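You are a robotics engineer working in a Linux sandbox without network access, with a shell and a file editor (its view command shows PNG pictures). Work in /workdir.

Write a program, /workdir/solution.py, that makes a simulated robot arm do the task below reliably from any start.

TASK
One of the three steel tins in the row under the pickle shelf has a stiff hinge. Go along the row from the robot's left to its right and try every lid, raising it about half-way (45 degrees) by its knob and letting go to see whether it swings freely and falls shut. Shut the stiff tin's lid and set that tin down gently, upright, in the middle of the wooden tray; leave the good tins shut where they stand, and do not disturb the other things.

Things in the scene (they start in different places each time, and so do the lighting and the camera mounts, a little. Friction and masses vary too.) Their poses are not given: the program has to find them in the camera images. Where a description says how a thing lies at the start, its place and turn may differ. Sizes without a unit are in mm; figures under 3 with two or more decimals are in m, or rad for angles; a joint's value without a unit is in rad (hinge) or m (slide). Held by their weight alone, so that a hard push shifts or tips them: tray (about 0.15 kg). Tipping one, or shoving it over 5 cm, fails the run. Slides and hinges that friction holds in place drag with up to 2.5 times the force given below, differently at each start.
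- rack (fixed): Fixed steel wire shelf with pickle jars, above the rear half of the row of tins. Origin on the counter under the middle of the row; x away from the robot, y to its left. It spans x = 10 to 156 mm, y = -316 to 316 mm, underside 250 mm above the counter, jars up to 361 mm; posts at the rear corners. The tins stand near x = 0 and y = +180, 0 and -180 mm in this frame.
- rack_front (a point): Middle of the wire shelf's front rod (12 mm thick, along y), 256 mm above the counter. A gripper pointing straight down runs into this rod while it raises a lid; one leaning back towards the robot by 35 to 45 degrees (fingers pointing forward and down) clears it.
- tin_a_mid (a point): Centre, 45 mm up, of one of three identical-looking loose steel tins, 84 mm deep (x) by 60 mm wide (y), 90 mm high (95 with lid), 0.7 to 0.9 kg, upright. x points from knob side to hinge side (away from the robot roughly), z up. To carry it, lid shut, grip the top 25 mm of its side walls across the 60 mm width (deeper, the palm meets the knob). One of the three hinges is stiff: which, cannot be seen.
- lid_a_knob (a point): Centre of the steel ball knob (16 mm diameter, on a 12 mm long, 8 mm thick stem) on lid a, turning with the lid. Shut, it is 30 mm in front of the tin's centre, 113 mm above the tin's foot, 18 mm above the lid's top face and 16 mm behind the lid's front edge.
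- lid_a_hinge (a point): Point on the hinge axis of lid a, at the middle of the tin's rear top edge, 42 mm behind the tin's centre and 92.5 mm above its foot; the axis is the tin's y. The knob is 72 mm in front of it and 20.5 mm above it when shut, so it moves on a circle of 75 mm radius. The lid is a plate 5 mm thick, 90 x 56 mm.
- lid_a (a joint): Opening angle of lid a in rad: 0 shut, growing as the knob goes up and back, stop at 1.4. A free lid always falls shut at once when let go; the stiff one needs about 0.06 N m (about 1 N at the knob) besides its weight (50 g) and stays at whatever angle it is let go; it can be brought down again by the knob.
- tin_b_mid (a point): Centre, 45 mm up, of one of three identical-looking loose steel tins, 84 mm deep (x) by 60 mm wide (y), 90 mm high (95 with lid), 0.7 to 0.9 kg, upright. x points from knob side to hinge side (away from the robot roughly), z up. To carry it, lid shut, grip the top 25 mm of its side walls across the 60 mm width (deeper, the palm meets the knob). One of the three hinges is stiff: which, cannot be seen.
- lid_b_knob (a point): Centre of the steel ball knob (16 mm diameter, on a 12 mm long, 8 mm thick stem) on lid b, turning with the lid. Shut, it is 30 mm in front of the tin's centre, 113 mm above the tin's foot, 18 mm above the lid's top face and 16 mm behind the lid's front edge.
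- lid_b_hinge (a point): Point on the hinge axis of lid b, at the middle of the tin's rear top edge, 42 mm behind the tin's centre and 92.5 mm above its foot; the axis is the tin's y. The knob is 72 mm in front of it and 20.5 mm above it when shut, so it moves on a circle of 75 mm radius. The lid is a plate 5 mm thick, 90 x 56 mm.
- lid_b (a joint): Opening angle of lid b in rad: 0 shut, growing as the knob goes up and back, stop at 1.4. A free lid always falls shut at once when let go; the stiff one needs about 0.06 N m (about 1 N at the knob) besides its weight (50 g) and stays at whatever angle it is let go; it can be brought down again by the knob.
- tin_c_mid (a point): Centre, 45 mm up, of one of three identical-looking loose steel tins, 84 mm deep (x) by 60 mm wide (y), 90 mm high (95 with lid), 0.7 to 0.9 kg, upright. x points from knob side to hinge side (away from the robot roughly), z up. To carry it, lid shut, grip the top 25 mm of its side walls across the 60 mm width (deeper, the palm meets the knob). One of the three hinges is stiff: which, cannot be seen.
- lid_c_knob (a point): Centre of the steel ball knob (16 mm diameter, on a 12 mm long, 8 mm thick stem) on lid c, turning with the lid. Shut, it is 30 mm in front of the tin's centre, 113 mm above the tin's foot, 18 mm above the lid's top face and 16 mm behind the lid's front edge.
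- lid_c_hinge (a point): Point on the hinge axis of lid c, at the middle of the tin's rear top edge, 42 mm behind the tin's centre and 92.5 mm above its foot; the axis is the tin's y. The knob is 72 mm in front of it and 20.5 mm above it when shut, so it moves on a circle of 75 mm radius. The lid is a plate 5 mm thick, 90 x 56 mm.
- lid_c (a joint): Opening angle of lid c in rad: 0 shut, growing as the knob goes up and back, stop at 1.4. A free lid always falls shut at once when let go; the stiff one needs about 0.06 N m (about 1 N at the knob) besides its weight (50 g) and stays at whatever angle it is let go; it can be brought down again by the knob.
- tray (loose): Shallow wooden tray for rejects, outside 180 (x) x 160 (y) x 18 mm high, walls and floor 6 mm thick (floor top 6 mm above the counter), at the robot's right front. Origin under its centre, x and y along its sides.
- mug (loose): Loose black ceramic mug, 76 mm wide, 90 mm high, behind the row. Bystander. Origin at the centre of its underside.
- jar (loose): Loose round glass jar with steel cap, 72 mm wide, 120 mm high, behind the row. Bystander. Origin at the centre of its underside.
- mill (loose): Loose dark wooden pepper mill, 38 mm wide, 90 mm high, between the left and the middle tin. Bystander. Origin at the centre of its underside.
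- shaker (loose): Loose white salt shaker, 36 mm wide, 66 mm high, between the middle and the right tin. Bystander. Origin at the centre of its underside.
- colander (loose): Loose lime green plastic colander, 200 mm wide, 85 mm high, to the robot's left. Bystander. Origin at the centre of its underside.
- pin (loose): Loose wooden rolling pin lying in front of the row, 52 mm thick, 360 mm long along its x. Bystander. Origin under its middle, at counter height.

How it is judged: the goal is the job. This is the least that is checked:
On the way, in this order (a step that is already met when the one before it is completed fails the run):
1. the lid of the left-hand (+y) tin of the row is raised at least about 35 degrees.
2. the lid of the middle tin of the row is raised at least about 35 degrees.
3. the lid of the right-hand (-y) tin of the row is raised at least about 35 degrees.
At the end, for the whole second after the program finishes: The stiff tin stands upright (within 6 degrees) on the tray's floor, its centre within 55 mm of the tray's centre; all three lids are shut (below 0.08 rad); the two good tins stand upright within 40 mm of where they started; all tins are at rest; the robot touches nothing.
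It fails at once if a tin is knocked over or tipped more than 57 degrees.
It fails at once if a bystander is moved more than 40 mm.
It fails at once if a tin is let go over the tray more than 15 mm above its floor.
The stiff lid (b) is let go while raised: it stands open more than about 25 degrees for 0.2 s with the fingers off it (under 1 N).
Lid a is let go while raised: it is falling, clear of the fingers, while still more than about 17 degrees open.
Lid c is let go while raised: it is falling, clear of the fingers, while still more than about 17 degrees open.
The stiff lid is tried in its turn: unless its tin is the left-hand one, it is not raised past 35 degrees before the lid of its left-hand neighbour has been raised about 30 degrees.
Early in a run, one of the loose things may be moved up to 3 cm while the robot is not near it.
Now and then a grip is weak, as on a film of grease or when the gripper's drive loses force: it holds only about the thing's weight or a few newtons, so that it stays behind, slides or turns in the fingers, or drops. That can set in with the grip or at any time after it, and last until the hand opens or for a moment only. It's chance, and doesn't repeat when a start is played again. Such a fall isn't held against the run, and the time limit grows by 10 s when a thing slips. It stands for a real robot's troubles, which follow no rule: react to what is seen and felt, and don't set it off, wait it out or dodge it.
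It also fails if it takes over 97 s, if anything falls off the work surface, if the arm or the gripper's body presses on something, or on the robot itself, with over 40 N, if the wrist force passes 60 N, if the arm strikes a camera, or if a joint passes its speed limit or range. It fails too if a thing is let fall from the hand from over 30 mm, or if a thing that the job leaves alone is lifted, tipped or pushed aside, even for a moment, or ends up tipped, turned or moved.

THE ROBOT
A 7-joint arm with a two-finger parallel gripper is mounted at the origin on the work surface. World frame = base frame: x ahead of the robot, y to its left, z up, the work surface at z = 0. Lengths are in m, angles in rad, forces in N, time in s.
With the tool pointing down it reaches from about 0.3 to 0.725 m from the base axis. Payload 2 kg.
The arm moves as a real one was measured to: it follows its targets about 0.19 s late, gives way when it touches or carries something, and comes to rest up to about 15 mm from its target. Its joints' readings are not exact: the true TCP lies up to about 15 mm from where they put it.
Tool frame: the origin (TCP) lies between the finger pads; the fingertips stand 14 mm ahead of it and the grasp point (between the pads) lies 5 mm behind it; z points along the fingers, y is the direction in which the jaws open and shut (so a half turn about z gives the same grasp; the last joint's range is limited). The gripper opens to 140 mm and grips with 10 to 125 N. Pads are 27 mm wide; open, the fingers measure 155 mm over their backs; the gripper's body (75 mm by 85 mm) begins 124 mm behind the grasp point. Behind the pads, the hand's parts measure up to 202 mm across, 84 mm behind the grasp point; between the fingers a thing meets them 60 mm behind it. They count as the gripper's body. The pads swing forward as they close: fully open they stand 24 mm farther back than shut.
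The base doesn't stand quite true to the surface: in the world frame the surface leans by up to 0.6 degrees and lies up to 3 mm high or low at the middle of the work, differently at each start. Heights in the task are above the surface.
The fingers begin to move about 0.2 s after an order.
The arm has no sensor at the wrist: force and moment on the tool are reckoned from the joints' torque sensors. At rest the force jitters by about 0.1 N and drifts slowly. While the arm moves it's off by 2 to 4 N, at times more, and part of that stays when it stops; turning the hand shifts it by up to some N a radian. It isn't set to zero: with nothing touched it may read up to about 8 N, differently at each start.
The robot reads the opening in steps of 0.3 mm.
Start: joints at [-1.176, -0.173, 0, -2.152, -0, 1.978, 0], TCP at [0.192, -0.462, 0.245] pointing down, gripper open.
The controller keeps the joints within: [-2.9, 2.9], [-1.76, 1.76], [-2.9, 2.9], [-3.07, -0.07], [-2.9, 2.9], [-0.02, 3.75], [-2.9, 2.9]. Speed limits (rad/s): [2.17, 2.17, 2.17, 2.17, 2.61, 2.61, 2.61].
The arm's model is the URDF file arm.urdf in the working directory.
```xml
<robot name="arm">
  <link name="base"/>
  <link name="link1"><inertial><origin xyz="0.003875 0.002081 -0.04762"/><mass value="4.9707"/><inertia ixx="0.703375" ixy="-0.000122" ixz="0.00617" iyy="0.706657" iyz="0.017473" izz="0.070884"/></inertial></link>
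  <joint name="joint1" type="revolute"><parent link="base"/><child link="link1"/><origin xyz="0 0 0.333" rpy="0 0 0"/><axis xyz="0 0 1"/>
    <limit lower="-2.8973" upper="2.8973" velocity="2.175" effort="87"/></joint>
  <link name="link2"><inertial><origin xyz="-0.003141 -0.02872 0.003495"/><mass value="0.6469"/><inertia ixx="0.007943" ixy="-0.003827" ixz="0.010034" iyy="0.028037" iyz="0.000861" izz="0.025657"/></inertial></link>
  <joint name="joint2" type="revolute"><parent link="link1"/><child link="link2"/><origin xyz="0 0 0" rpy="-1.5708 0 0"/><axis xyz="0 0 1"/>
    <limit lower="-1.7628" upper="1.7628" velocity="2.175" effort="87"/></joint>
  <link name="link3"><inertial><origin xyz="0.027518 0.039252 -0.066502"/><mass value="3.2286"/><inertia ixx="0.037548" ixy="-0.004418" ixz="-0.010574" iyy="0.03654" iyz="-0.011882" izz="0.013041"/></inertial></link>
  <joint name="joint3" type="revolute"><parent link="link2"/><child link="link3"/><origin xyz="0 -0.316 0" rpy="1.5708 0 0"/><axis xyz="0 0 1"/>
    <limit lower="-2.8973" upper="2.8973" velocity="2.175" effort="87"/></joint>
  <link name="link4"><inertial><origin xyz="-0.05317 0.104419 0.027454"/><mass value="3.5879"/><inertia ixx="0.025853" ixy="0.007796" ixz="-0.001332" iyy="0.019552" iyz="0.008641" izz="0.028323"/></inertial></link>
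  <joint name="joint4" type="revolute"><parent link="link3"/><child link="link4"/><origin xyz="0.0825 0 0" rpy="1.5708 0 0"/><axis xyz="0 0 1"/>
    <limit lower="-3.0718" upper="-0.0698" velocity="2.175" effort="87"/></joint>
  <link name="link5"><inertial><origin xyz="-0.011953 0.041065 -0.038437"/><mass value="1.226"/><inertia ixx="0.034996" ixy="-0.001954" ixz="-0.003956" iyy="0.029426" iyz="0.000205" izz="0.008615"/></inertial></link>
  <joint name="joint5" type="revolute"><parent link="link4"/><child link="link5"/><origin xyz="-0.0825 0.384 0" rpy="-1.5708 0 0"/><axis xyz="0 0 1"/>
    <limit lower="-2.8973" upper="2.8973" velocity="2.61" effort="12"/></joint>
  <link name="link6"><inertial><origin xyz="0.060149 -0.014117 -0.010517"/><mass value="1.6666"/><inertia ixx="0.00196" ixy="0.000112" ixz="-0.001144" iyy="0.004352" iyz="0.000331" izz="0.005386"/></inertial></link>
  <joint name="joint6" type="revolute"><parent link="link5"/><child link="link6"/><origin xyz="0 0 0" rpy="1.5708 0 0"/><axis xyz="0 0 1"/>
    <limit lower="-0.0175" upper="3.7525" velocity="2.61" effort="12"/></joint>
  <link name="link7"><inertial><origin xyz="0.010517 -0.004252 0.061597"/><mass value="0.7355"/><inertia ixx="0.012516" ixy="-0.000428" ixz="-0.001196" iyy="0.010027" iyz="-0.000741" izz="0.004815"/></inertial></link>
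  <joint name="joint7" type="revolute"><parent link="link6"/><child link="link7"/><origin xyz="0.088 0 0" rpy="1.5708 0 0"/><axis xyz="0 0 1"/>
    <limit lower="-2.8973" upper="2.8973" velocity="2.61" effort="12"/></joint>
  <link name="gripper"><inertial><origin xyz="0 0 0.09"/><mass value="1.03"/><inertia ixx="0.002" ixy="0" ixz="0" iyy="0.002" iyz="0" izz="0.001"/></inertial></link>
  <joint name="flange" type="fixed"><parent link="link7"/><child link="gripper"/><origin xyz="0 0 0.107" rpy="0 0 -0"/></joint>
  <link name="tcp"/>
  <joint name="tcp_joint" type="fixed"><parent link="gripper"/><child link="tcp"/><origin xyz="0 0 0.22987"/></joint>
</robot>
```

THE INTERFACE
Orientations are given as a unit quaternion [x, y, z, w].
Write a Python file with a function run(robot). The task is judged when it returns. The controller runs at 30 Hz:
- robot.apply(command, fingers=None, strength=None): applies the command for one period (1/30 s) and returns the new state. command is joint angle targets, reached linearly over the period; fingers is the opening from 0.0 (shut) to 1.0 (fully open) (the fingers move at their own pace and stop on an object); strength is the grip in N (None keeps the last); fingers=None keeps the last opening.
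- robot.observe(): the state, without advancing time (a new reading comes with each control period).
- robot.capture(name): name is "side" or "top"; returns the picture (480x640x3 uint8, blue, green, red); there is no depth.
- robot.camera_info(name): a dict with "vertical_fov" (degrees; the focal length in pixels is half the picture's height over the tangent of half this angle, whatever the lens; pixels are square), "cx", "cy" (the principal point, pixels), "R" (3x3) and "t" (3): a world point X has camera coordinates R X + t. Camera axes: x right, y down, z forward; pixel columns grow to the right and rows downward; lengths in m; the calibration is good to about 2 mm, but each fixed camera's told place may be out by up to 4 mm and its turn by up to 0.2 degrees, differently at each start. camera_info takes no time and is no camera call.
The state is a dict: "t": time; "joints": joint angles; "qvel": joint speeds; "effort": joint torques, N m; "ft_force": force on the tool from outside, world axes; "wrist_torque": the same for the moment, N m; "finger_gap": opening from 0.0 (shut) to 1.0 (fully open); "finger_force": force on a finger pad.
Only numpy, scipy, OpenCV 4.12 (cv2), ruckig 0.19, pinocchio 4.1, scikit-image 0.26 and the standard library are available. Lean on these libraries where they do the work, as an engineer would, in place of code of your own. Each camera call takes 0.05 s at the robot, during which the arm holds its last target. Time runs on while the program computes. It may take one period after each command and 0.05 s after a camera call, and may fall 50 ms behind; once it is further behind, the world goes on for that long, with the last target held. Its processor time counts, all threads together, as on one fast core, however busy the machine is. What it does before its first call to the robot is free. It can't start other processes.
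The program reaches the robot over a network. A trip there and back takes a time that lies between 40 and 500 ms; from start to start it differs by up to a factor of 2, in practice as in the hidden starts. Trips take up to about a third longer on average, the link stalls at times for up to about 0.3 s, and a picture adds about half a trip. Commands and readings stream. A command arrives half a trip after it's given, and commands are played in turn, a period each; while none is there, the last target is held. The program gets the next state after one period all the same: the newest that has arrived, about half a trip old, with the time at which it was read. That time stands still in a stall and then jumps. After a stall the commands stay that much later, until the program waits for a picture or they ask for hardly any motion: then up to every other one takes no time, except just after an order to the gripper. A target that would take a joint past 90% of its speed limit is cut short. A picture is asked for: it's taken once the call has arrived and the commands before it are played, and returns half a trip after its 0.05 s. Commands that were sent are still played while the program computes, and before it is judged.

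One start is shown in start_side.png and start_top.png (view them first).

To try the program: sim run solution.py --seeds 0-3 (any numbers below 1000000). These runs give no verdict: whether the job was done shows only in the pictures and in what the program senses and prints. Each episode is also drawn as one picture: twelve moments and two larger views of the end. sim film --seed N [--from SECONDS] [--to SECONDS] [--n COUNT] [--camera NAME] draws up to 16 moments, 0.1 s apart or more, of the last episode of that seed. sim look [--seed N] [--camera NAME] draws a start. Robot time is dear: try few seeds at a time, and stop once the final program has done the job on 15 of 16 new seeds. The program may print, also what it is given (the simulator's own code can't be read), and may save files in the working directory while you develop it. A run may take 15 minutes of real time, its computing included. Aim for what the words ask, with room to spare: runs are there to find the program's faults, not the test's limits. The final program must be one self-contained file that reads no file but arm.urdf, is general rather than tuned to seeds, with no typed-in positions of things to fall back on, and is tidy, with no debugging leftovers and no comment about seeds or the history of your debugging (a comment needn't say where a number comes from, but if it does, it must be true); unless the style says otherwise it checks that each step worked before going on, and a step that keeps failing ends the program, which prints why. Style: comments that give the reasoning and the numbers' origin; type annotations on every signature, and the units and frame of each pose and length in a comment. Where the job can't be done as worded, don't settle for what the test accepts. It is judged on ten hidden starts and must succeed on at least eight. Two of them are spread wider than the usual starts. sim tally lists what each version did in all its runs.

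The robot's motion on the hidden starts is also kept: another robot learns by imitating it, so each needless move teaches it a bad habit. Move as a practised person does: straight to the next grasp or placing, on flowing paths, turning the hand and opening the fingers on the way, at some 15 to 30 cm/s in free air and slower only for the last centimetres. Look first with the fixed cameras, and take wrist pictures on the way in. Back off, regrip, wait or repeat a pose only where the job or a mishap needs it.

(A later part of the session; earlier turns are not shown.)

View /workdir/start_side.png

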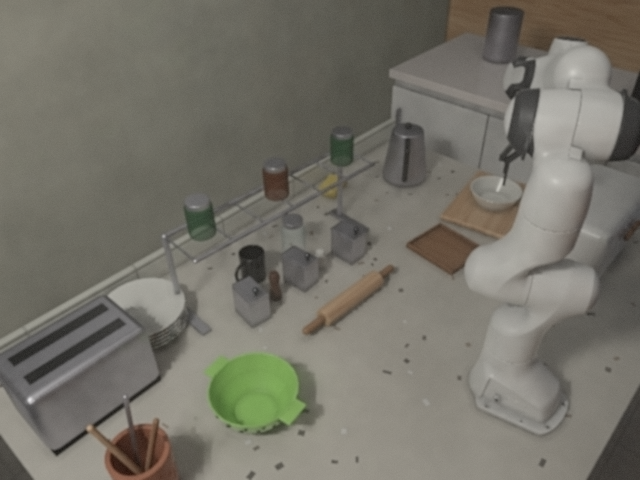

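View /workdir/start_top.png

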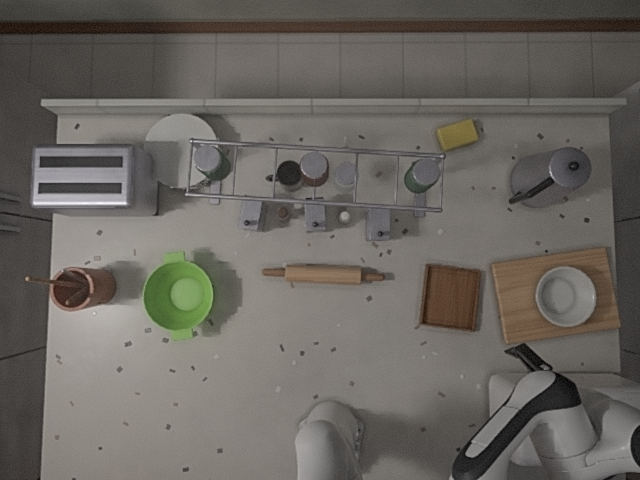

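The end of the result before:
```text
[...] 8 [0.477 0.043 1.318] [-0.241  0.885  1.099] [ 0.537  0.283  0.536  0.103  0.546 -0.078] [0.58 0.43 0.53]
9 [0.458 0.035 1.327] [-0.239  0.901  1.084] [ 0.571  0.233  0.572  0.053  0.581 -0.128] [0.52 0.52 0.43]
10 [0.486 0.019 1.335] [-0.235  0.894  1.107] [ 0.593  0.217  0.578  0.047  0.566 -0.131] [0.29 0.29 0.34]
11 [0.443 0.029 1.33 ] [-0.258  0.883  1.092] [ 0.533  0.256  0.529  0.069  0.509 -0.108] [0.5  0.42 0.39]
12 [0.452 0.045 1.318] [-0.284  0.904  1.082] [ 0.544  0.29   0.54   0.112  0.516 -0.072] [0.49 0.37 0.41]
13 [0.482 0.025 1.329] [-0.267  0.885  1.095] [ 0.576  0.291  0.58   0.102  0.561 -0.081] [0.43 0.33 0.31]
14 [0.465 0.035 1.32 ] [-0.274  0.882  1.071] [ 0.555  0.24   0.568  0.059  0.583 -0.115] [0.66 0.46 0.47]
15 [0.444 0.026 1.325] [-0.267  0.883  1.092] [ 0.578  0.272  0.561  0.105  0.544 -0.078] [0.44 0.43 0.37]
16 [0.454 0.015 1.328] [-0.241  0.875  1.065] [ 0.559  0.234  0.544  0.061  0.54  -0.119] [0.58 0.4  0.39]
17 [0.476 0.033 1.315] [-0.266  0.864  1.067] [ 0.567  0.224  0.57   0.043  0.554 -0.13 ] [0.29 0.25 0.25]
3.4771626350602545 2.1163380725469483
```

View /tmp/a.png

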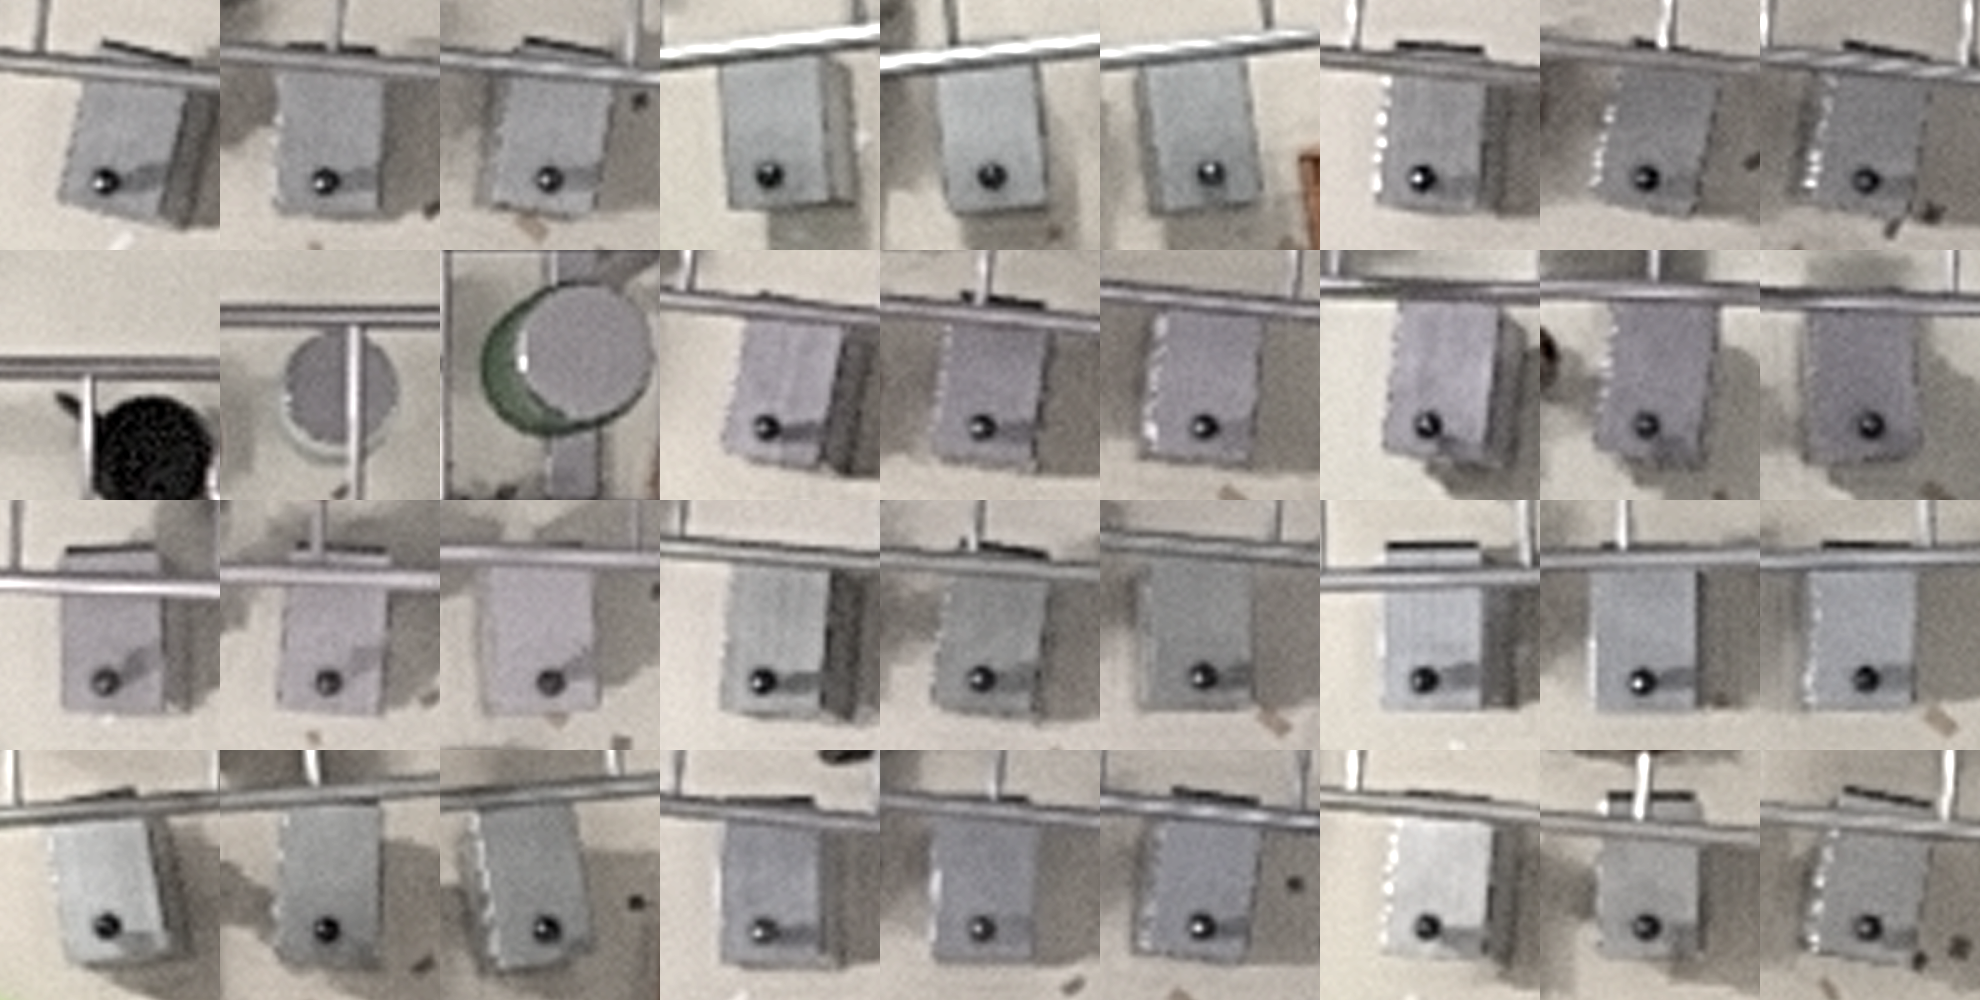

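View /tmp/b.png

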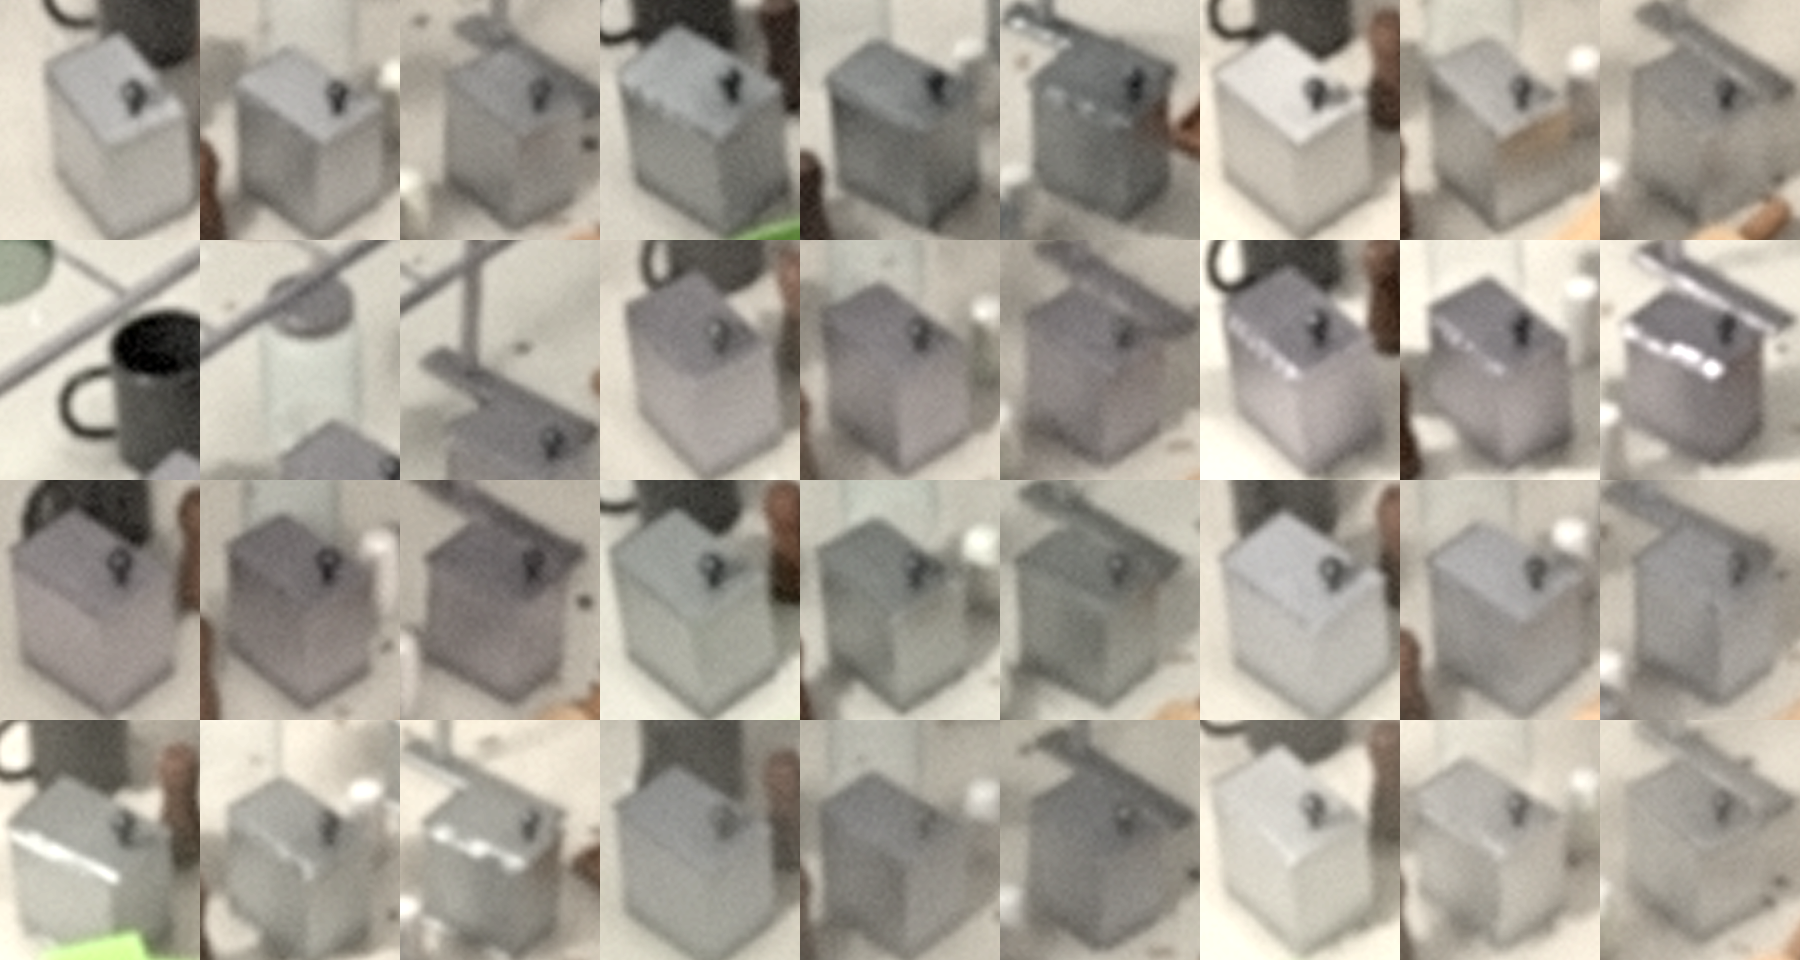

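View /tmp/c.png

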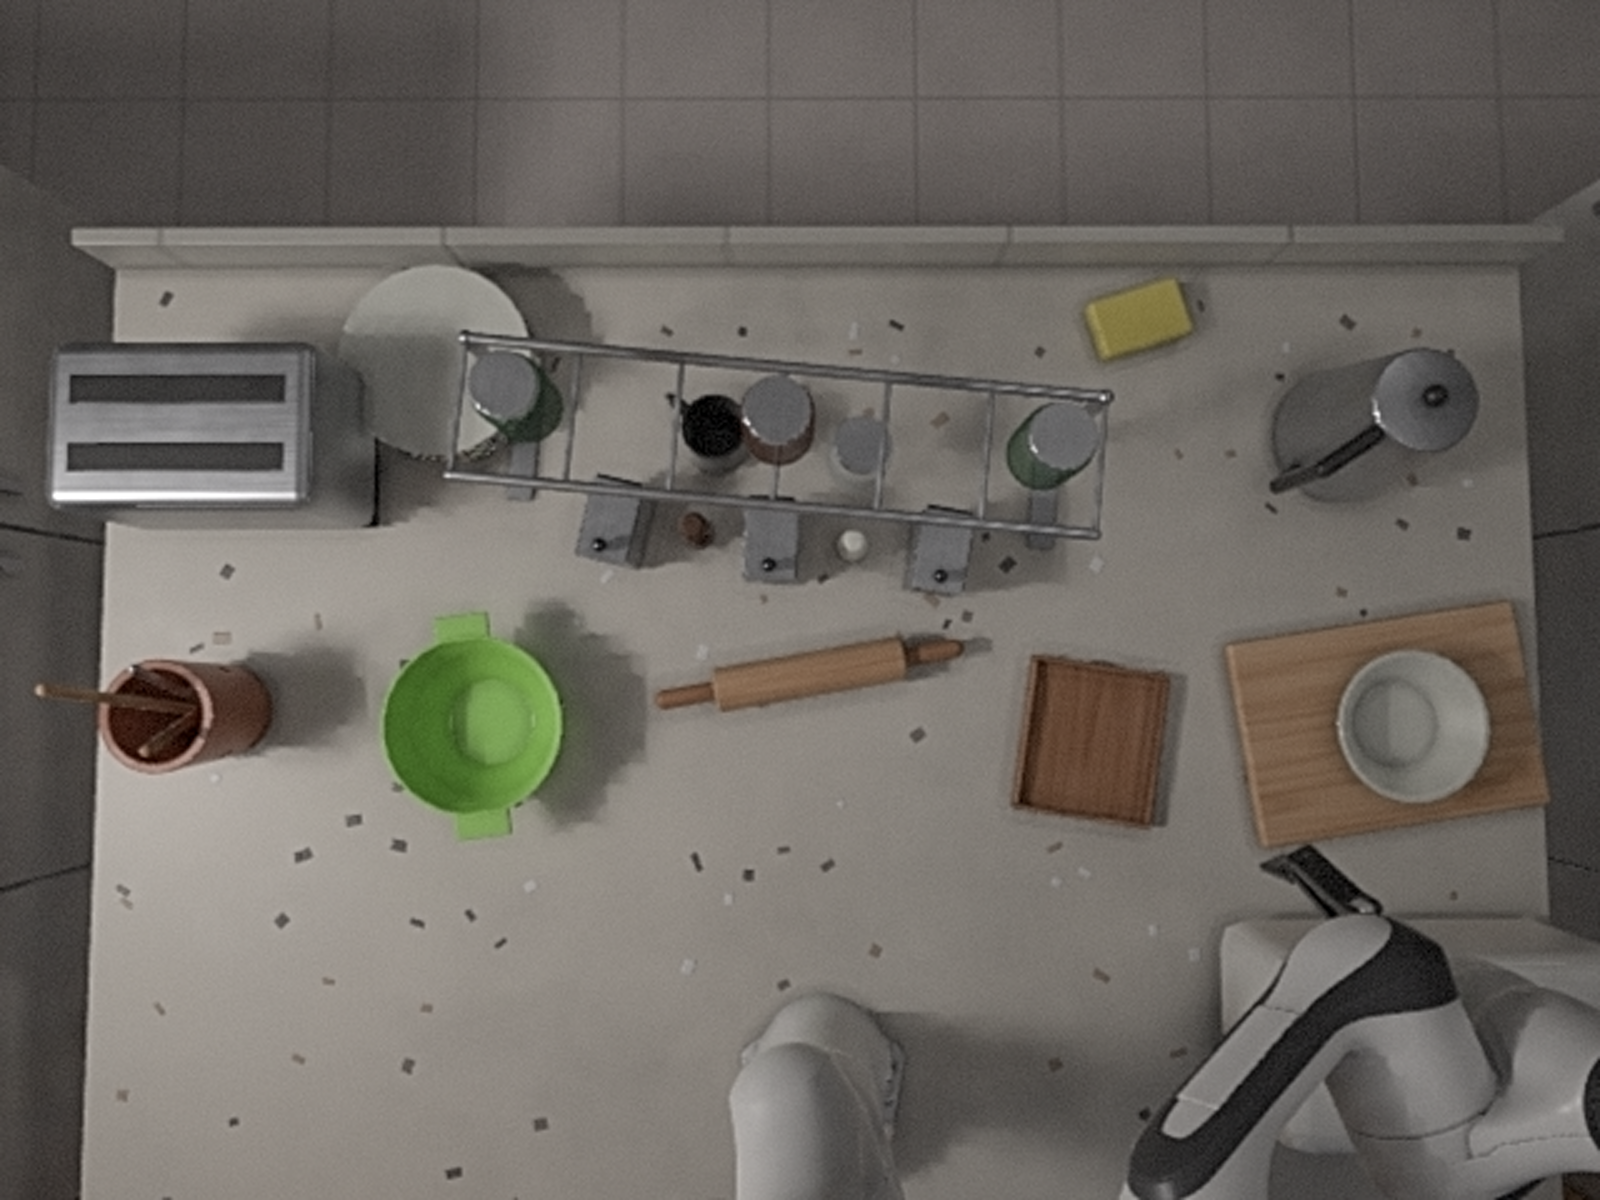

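```bash
cd /workdir; cat > dev/k.py <<'E'
import numpy as np, pinocchio as pin
from scipy.spatial.transform import Rotation as Rot
M=pin.buildModelFromUrdf('arm.urdf'); D=M.createData(); F=M.getFrameId('tcp')
Q0=np.array([-1.176, -0.173, 0, -2.152, -0, 1.978, 0])
def fk(q):
    pin.framesForwardKinematics(M,D,np.asarray(q)); T=D.oMf[F]; return T.translation.copy(),T.rotation.copy()
def jac(q): return pin.computeFrameJacobian(M,D,q,F,pin.LOCAL_WORLD_ALIGNED)
def ori(yaw,lean): return Rot.from_euler('ZY',[yaw,-lean]).as_matrix()@np.diag([1,-1,-1.])
def ik(p,R,q,n=30,w3=0.0):
    q=q.copy()
    for i in range(n):
        a,b=fk(q); e=np.r_[p-a,pin.log3(R@b.T)]
        J=np.vstack([jac(q),[0,0,1,0,0,0,0]]); e=np.r_[e,w3-q[2]]
        dq=np.linalg.solve(J.T@J+1e-6*np.eye(7),J.T@e); q+=dq*min(1,0.3/max(1e-9,abs(dq).max()))
        if abs(e).max()<1e-6: break
    return q
E
python - <<'E'
import sys; sys.path.insert(0,'dev')
from k import *
np.set_printoptions(precision=2,suppress=True)
print(fk(Q0))
for lean in (30,40):
 for x in (0.40,0.45,0.56,0.68):
  for y,yaw in ((0.28,-0.25),(0.28,0.25),(0.05,0),(-0.15,0.25),(-0.15,-0.25)):
    q=ik(np.array([x-0.03,y,0.15]),ori(yaw,np.radians(lean)),np.array([0,0.2,0,-2.4,0,3.0,0]),100)
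    q2=ik(np.array([x+0.03,y,0.08]),ori(yaw,np.radians(lean)),q,100)
    print(lean,x,y,yaw,q,q2)
E
```

```text
(array([ 0.19, -0.46,  0.24]), array([[ 0.38, -0.92, -0.  ],
       [-0.92, -0.38,  0.  ],
       [-0.  , -0.  , -1.  ]]))
30 0.4 0.28 -0.25 [ 0.88 -0.34  0.   -2.68 -0.77  2.44  1.7 ] [ 0.72 -0.05  0.   -2.58 -1.01  2.63  1.85]
30 0.4 0.28 0.25 [ 0.68 -0.48 -0.   -2.89 -0.72  2.82  1.07] [ 0.49 -0.09  0.   -2.69 -1.31  3.02  1.51]
30 0.4 0.05 0 [ 0.16 -1.   -0.   -3.24 -0.21  2.75  0.34] [-0.15 -0.27  0.   -2.89 -1.61  3.21  1.48]
30 0.4 -0.15 0.25 [-0.57 -0.68 -0.   -2.99  0.73  2.56 -1.39] [-0.39 -0.25 -0.   -2.83  1.18  2.81 -1.73]
30 0.4 -0.15 -0.25 [-0.39 -0.82  0.   -3.16  0.25  2.85 -0.36] [-0.08 -0.2  -0.   -2.82  1.61  3.23 -1.46]
30 0.45 0.28 -0.25 [ 0.78 -0.23  0.   -2.59 -0.79  2.49  1.64] [ 0.65  0.05  0.   -2.47 -1.    2.66  1.77]
30 0.45 0.28 0.25 [ 0.59 -0.34  0.   -2.79 -0.7   2.88  0.99] [ 0.44  0.01  0.   -2.58 -1.22  3.04  1.38]
30 0.45 0.05 0 [ 0.11 -0.69 -0.   -3.1  -0.25  2.92  0.34] [-0.12 -0.14  0.   -2.76 -1.5   3.2   1.39]
30 0.45 -0.15 0.25 [-0.47 -0.5  -0.   -2.87  0.78  2.65 -1.36] [-0.33 -0.12 -0.   -2.69  1.18  2.84 -1.68]
30 0.45 -0.15 -0.25 [-0.33 -0.59 -0.   -3.03  0.23  2.97 -0.29] [-0.07 -0.08  0.   -2.72  1.39  3.23 -1.23]
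30 0.56 0.28 -0.25 [ 0.61  0.    0.   -2.35 -0.78  2.57  1.48] [ 0.53  0.26  0.   -2.19 -0.91  2.68  1.56]
30 0.56 0.28 0.25 [ 0.47 -0.07  0.   -2.53 -0.57  2.94  0.75] [ 0.38  0.23  0.   -2.34 -0.83  3.06  0.94]
30 0.56 0.05 0 [ 0.07 -0.27 -0.   -2.77 -0.29  3.02  0.35] [-0.04  0.1   0.   -2.53 -0.9   3.17  0.86]
30 0.56 -0.15 0.25 [-0.34 -0.18  0.   -2.58  0.8   2.74 -1.28] [-0.27  0.14 -0.   -2.39  1.05  2.85 -1.49]
30 0.56 -0.15 -0.25 [-0.27 -0.21  0.   -2.73  0.08  3.03 -0.1 ] [-0.25  0.12 -0.   -2.56 -0.02  3.21  0.02]
30 0.68 0.28 -0.25 [ 0.5   0.27 -0.   -2.01 -0.68  2.57  1.28] [ 0.45  0.52  0.   -1.82 -0.73  2.64  1.3 ]
30 0.68 0.28 0.25 [ 0.41  0.2   0.   -2.18 -0.32  2.89  0.45] [ 0.36  0.47  0.   -1.99 -0.34  2.97  0.43]
30 0.68 0.05 0 [ 0.07  0.06 -0.   -2.39 -0.2   2.97  0.26] [ 0.04  0.35  0.   -2.19 -0.3   3.06  0.33]
30 0.68 -0.15 0.25 [-0.28  0.13 -0.   -2.23  0.69  2.73 -1.11] [-0.24  0.4  -0.   -2.03  0.79  2.81 -1.19]
30 0.68 -0.15 -0.25 [-0.23  0.1   0.   -2.35 -0.06  2.97  0.08] [-0.22  0.38  0.   -2.15 -0.16  3.05  0.19]
40 0.4 0.28 -0.25 [ 0.98 -0.32  0.   -2.71 -1.04  2.36  2.01] [ 0.81 -0.02  0.   -2.6  -1.31  2.52  2.2 ]
40 0.4 0.28 0.25 [ 0.65 -0.49  0.   -2.92 -1.36  2.88  1.67] [ 0.56 -0.09  0.   -2.66 -2.06  2.92  2.31]
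40 0.4 0.05 0 [-0.31 -0.79  0.   -3.03 -2.16  3.35  1.95] [ 0.06 -0.28  0.   -2.82 -2.72  3.04  2.77]
40 0.4 -0.15 0.25 [-0.66 -0.7  -0.   -3.05  1.08  2.53 -1.76] [-0.48 -0.24 -0.   -2.84  1.62  2.7  -2.22]
40 0.4 -0.15 -0.25 [-0.98 -0.54 -0.   -3.05 -1.71  3.59  1.13] [-0.5  -0.09  0.   -3.13 -0.28  3.74  0.04]
40 0.45 0.28 -0.25 [ 0.86 -0.22 -0.   -2.63 -1.09  2.44  1.96] [ 0.72  0.06  0.   -2.49 -1.35  2.57  2.15]
40 0.45 0.28 0.25 [ 0.54 -0.34  0.   -2.79 -1.48  2.96  1.71] [ 0.48  0.02  0.   -2.53 -2.11  2.97  2.29]
40 0.45 0.05 0 [-0.13 -0.67  0.   -3.17 -1.04  3.24  0.94] [ 0.06 -0.14 -0.   -2.67 -2.73  3.05  2.78]
40 0.45 -0.15 0.25 [-0.52 -0.52 -0.   -2.92  1.2   2.64 -1.79] [-0.41 -0.11  0.   -2.71  1.66  2.74 -2.2 ]
40 0.45 -0.15 -0.25 [-0.79 -0.42 -0.   -2.99 -1.43  3.48  0.99] [-0.39 -0.    0.   -2.99 -0.17  3.69  0.04]
40 0.56 0.28 -0.25 [ 0.66 -0.01 -0.   -2.4  -1.14  2.55  1.85] [ 0.57  0.26  0.   -2.23 -1.33  2.64  1.99]
40 0.56 0.28 0.25 [ 0.39 -0.06  0.   -2.5  -1.53  3.05  1.64] [ 0.36  0.25 -0.   -2.22 -2.01  3.07  2.09]
40 0.56 0.05 0 [-0.1  -0.19 -0.   -2.61 -1.96  3.21  1.88] [ 0.02  0.14  0.   -2.32 -2.62  3.12  2.63]
40 0.56 -0.15 0.25 [-0.36 -0.19 -0.   -2.62  1.32  2.75 -1.79] [-0.3   0.14 -0.   -2.4   1.63  2.8  -2.07]
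40 0.56 -0.15 -0.25 [-0.39 -0.18 -0.   -2.85 -0.37  3.38  0.26] [-0.25  0.19 -0.   -2.68  0.    3.56 -0.  ]
40 0.68 0.28 -0.25 [ 0.53  0.25 -0.   -2.09 -1.09  2.61  1.67] [ 0.47  0.5   0.   -1.88 -1.18  2.67  1.73]
40 0.68 0.28 0.25 [ 0.31  0.21 -0.   -2.22 -1.17  3.1   1.22] [ 0.27  0.49  0.   -1.95 -1.44  3.13  1.45]
40 0.68 0.05 0 [ 0.34  0.11 -0.   -2.45  1.12  3.33 -0.84] [ 0.17  0.39 -0.   -2.31  0.43  3.41 -0.28]
40 0.68 -0.15 0.25 [-0.27  0.11 -0.   -2.28  1.24  2.8  -1.63] [-0.23  0.39 -0.   -2.06  1.41  2.83 -1.78]
40 0.68 -0.15 -0.25 [-0.09  0.12 -0.   -2.46  0.68  3.3  -0.55] [-0.14  0.41 -0.   -2.28  0.28  3.39 -0.19]
```

```bash
cd /workdir; cat >> dev/k.py <<'E'
W=np.array([0.3,0.0,1.0,0.0,1.0,0.0,0.3]); 
def ikp(p,R,q,n=30,W=W):
    q=q.copy()
    for i in range(n):
        a,b=fk(q); e=np.r_[p-a,pin.log3(R@b.T)]; J=jac(q)
        H=np.diag(W+1.0)
        K=np.block([[H,J.T],[J,-1e-7*np.eye(6)]])
        dq=np.linalg.solve(K,np.r_[-W*q,e])[:7]; q+=dq*min(1,0.2/max(1e-9,abs(dq).max()))
        if abs(dq).max()<1e-5: break
    return q
E
python - <<'E'
import sys; sys.path.insert(0,'dev')
from k import *
np.set_printoptions(precision=2,suppress=True)
for lean in (30,35):
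 for x in (0.45,0.56,0.66):
  for y,yaw in ((0.28,-0.25),(0.28,0.25),(0.05,0.2),(0.05,-0.2),(-0.15,0.25),(-0.15,-0.25)):
    q=ikp(np.array([x-0.02,y,0.14]),ori(yaw,np.radians(lean)),np.array([0,0.2,0,-2.4,0,3.0,0]),200)
    q2=ikp(np.array([x+0.03,y,0.08]),ori(yaw,np.radians(lean)),q,200)
    print(lean,x,y,yaw,q,q2,np.linalg.svd(jac(q))[1][-1].round(3),np.linalg.svd(jac(q2))[1][-1].round(3))
E
```

```text
30 0.45 0.28 -0.25 [ 0.3  -0.22  0.45 -2.59 -0.69  2.59  1.56] [ 0.56  0.05  0.09 -2.47 -1.01  2.66  1.77] 0.131 0.149
30 0.45 0.28 0.25 [ 0.11 -0.34  0.54 -2.81 -0.22  2.99  0.63] [-1.   -0.2   1.6  -2.71 -0.13  3.2   0.53] 0.085 0.037
30 0.45 0.05 0.2 [ 0.17 -0.61 -0.1  -3.08  0.03  3.   -0.15] [ 0.45 -0.19 -0.42 -2.96 -0.09  3.3  -0.09] 0.125 0.051
30 0.45 0.05 -0.2 [-0.09 -0.62  0.35 -3.05 -0.09  2.94  0.54] [-0.71 -0.29  0.94 -2.93 -0.08  3.23  0.55] 0.114 0.047
30 0.45 -0.15 0.25 [ 0.06 -0.53 -0.6  -2.9   0.22  2.83 -0.98] [ 0.79 -0.36 -1.26 -2.8   0.2   3.07 -0.97] 0.108 0.06
30 0.45 -0.15 -0.25 [-0.25 -0.51 -0.12 -3.02  0.02  3.03 -0.14] [-0.01 -0.13 -0.33 -2.9  -0.06  3.3  -0.04] 0.135 0.039
30 0.56 0.28 -0.25 [ 0.51  0.04  0.09 -2.33 -0.8   2.59  1.49] [ 0.76  0.27 -0.24 -2.21 -0.82  2.72  1.51] 0.183 0.156
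30 0.56 0.28 0.25 [ 0.31 -0.02  0.15 -2.5  -0.58  2.96  0.76] [ 0.92  0.25 -0.48 -2.4  -0.25  3.13  0.49] 0.085 0.082
30 0.56 0.05 0.2 [ 0.29 -0.22 -0.2  -2.75  0.18  3.06 -0.29] [-0.71  0.12  0.77 -2.61  0.09  3.22 -0.25] 0.086 0.031
30 0.56 0.05 -0.2 [-0.34 -0.23  0.45 -2.71 -0.42  2.99  0.73] [ 0.22  0.1  -0.21 -2.49 -1.07  3.04  1.27] 0.072 0.067
30 0.56 -0.15 0.25 [-0.05 -0.13 -0.28 -2.56  0.77  2.79 -1.26] [-0.42  0.14  0.16 -2.4   1.01  2.87 -1.46] 0.111 0.111
30 0.56 -0.15 -0.25 [-0.2  -0.16 -0.07 -2.7   0.02  3.07 -0.04] [-0.23  0.12 -0.01 -2.56  0.02  3.21 -0.02] 0.088 0.044
30 0.66 0.28 -0.25 [ 0.66  0.26 -0.16 -2.05 -0.65  2.61  1.28] [ 0.86  0.51 -0.43 -1.92 -0.41  2.75  1.12] 0.173 0.154
30 0.66 0.28 0.25 [ 0.51  0.2  -0.1  -2.22 -0.31  2.93  0.45] [ 0.55  0.43 -0.16 -2.07 -0.13  3.01  0.29] 0.126 0.148
30 0.66 0.05 0.2 [ 0.    0.06  0.09 -2.42  0.33  2.99 -0.42] [-0.2   0.32  0.26 -2.27  0.09  3.09 -0.26] 0.093 0.11
30 0.66 0.05 -0.2 [ 0.15  0.06 -0.08 -2.38 -0.6   2.91  0.83] [ 0.56  0.34 -0.47 -2.25 -0.21  3.05  0.55] 0.111 0.114
30 0.66 -0.15 0.25 [-0.37  0.12  0.1  -2.26  0.71  2.76 -1.14] [-0.78  0.4   0.53 -2.14  0.36  2.93 -0.91] 0.149 0.133
30 0.66 -0.15 -0.25 [-0.16  0.09 -0.07 -2.39 -0.03  3.    0.05] [-0.13  0.34 -0.08 -2.23 -0.    3.09  0.05] 0.096 0.121
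35 0.45 0.28 -0.25 [ 0.3  -0.22  0.48 -2.61 -0.86  2.58  1.75] [ 0.58  0.05  0.1  -2.48 -1.19  2.62  1.97] 0.125 0.15
35 0.45 0.28 0.25 [-0.07 -0.4   0.76 -2.88 -0.14  3.14  0.62] [-1.05 -0.29  1.66 -2.76 -0.2   3.36  0.65] 0.072 0.051
35 0.45 0.05 0.2 [ 0.2  -0.62 -0.14 -3.16  0.01  3.16 -0.16] [ 0.11 -0.12 -0.18 -3.   -0.39  3.5   0.14] 0.105 0.067
35 0.45 0.05 -0.2 [-0.15 -0.65  0.47 -3.12 -0.08  3.07  0.59] [-0.88 -0.33  1.18 -2.99  0.04  3.39  0.53] 0.094 0.046
35 0.45 -0.15 0.25 [ 0.16 -0.6  -0.77 -2.96  0.19  2.92 -1.03] [ 0.85 -0.47 -1.4  -2.85  0.12  3.19 -1.  ] 0.097 0.072
35 0.45 -0.15 -0.25 [-0.22 -0.51 -0.17 -3.09  0.02  3.19 -0.16] [-0.23 -0.08 -0.16 -2.95 -0.21  3.49  0.08] 0.111 0.07
35 0.56 0.28 -0.25 [ 0.52  0.04  0.1  -2.35 -0.99  2.59  1.68] [ 0.76  0.26 -0.22 -2.22 -1.07  2.72  1.75] 0.172 0.15
35 0.56 0.28 0.25 [ 0.26 -0.02  0.14 -2.51 -1.04  3.04  1.17] [ 1.15  0.3  -0.62 -2.46  0.19  3.29  0.16] 0.059 0.073
35 0.56 0.05 0.2 [ 0.5  -0.23 -0.44 -2.83  0.07  3.23 -0.23] [ 2.21 -0.22 -2.04 -2.64  0.58  3.4  -0.72] 0.056 0.053
35 0.56 0.05 -0.2 [-0.69 -0.31  0.86 -2.8  -0.19  3.16  0.6 ] [-1.77 -0.3   1.9  -2.65 -0.25  3.32  0.69] 0.058 0.063
35 0.56 -0.15 0.25 [-0.03 -0.14 -0.29 -2.59  1.05  2.82 -1.53] [-0.36  0.14  0.09 -2.4   1.35  2.86 -1.79] 0.098 0.107
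35 0.56 -0.15 -0.25 [-0.16 -0.16 -0.12 -2.78  0.02  3.23 -0.05] [-0.23  0.15 -0.03 -2.63 -0.02  3.38  0.02] 0.05 0.059
35 0.66 0.28 -0.25 [ 0.7   0.25 -0.19 -2.09 -0.85  2.65  1.48] [ 1.13  0.58 -0.7  -1.99 -0.31  2.87  1.13] 0.165 0.146
35 0.66 0.28 0.25 [ 0.74  0.2  -0.35 -2.29 -0.42  3.08  0.58] [ 0.68  0.44 -0.29 -2.15 -0.03  3.18  0.24] 0.08 0.125
35 0.66 0.05 0.2 [-0.08  0.06  0.24 -2.46  0.73  3.12 -0.77] [-0.33  0.34  0.36 -2.34 -0.06  3.26 -0.16] 0.05 0.093
35 0.66 0.05 -0.2 [ 0.15  0.06 -0.12 -2.4  -0.99  2.99  1.18] [ 0.8   0.4  -0.67 -2.32  0.06  3.21  0.38] 0.081 0.105
35 0.66 -0.15 0.25 [-0.37  0.11  0.1  -2.3   0.99  2.81 -1.41] [-1.12  0.51  0.84 -2.22  0.05  3.08 -0.74] 0.128 0.131
35 0.66 -0.15 -0.25 [-0.11  0.09 -0.13 -2.46 -0.06  3.17  0.08] [-0.11  0.35 -0.1  -2.3   0.02  3.25  0.04] 0.045 0.099
```

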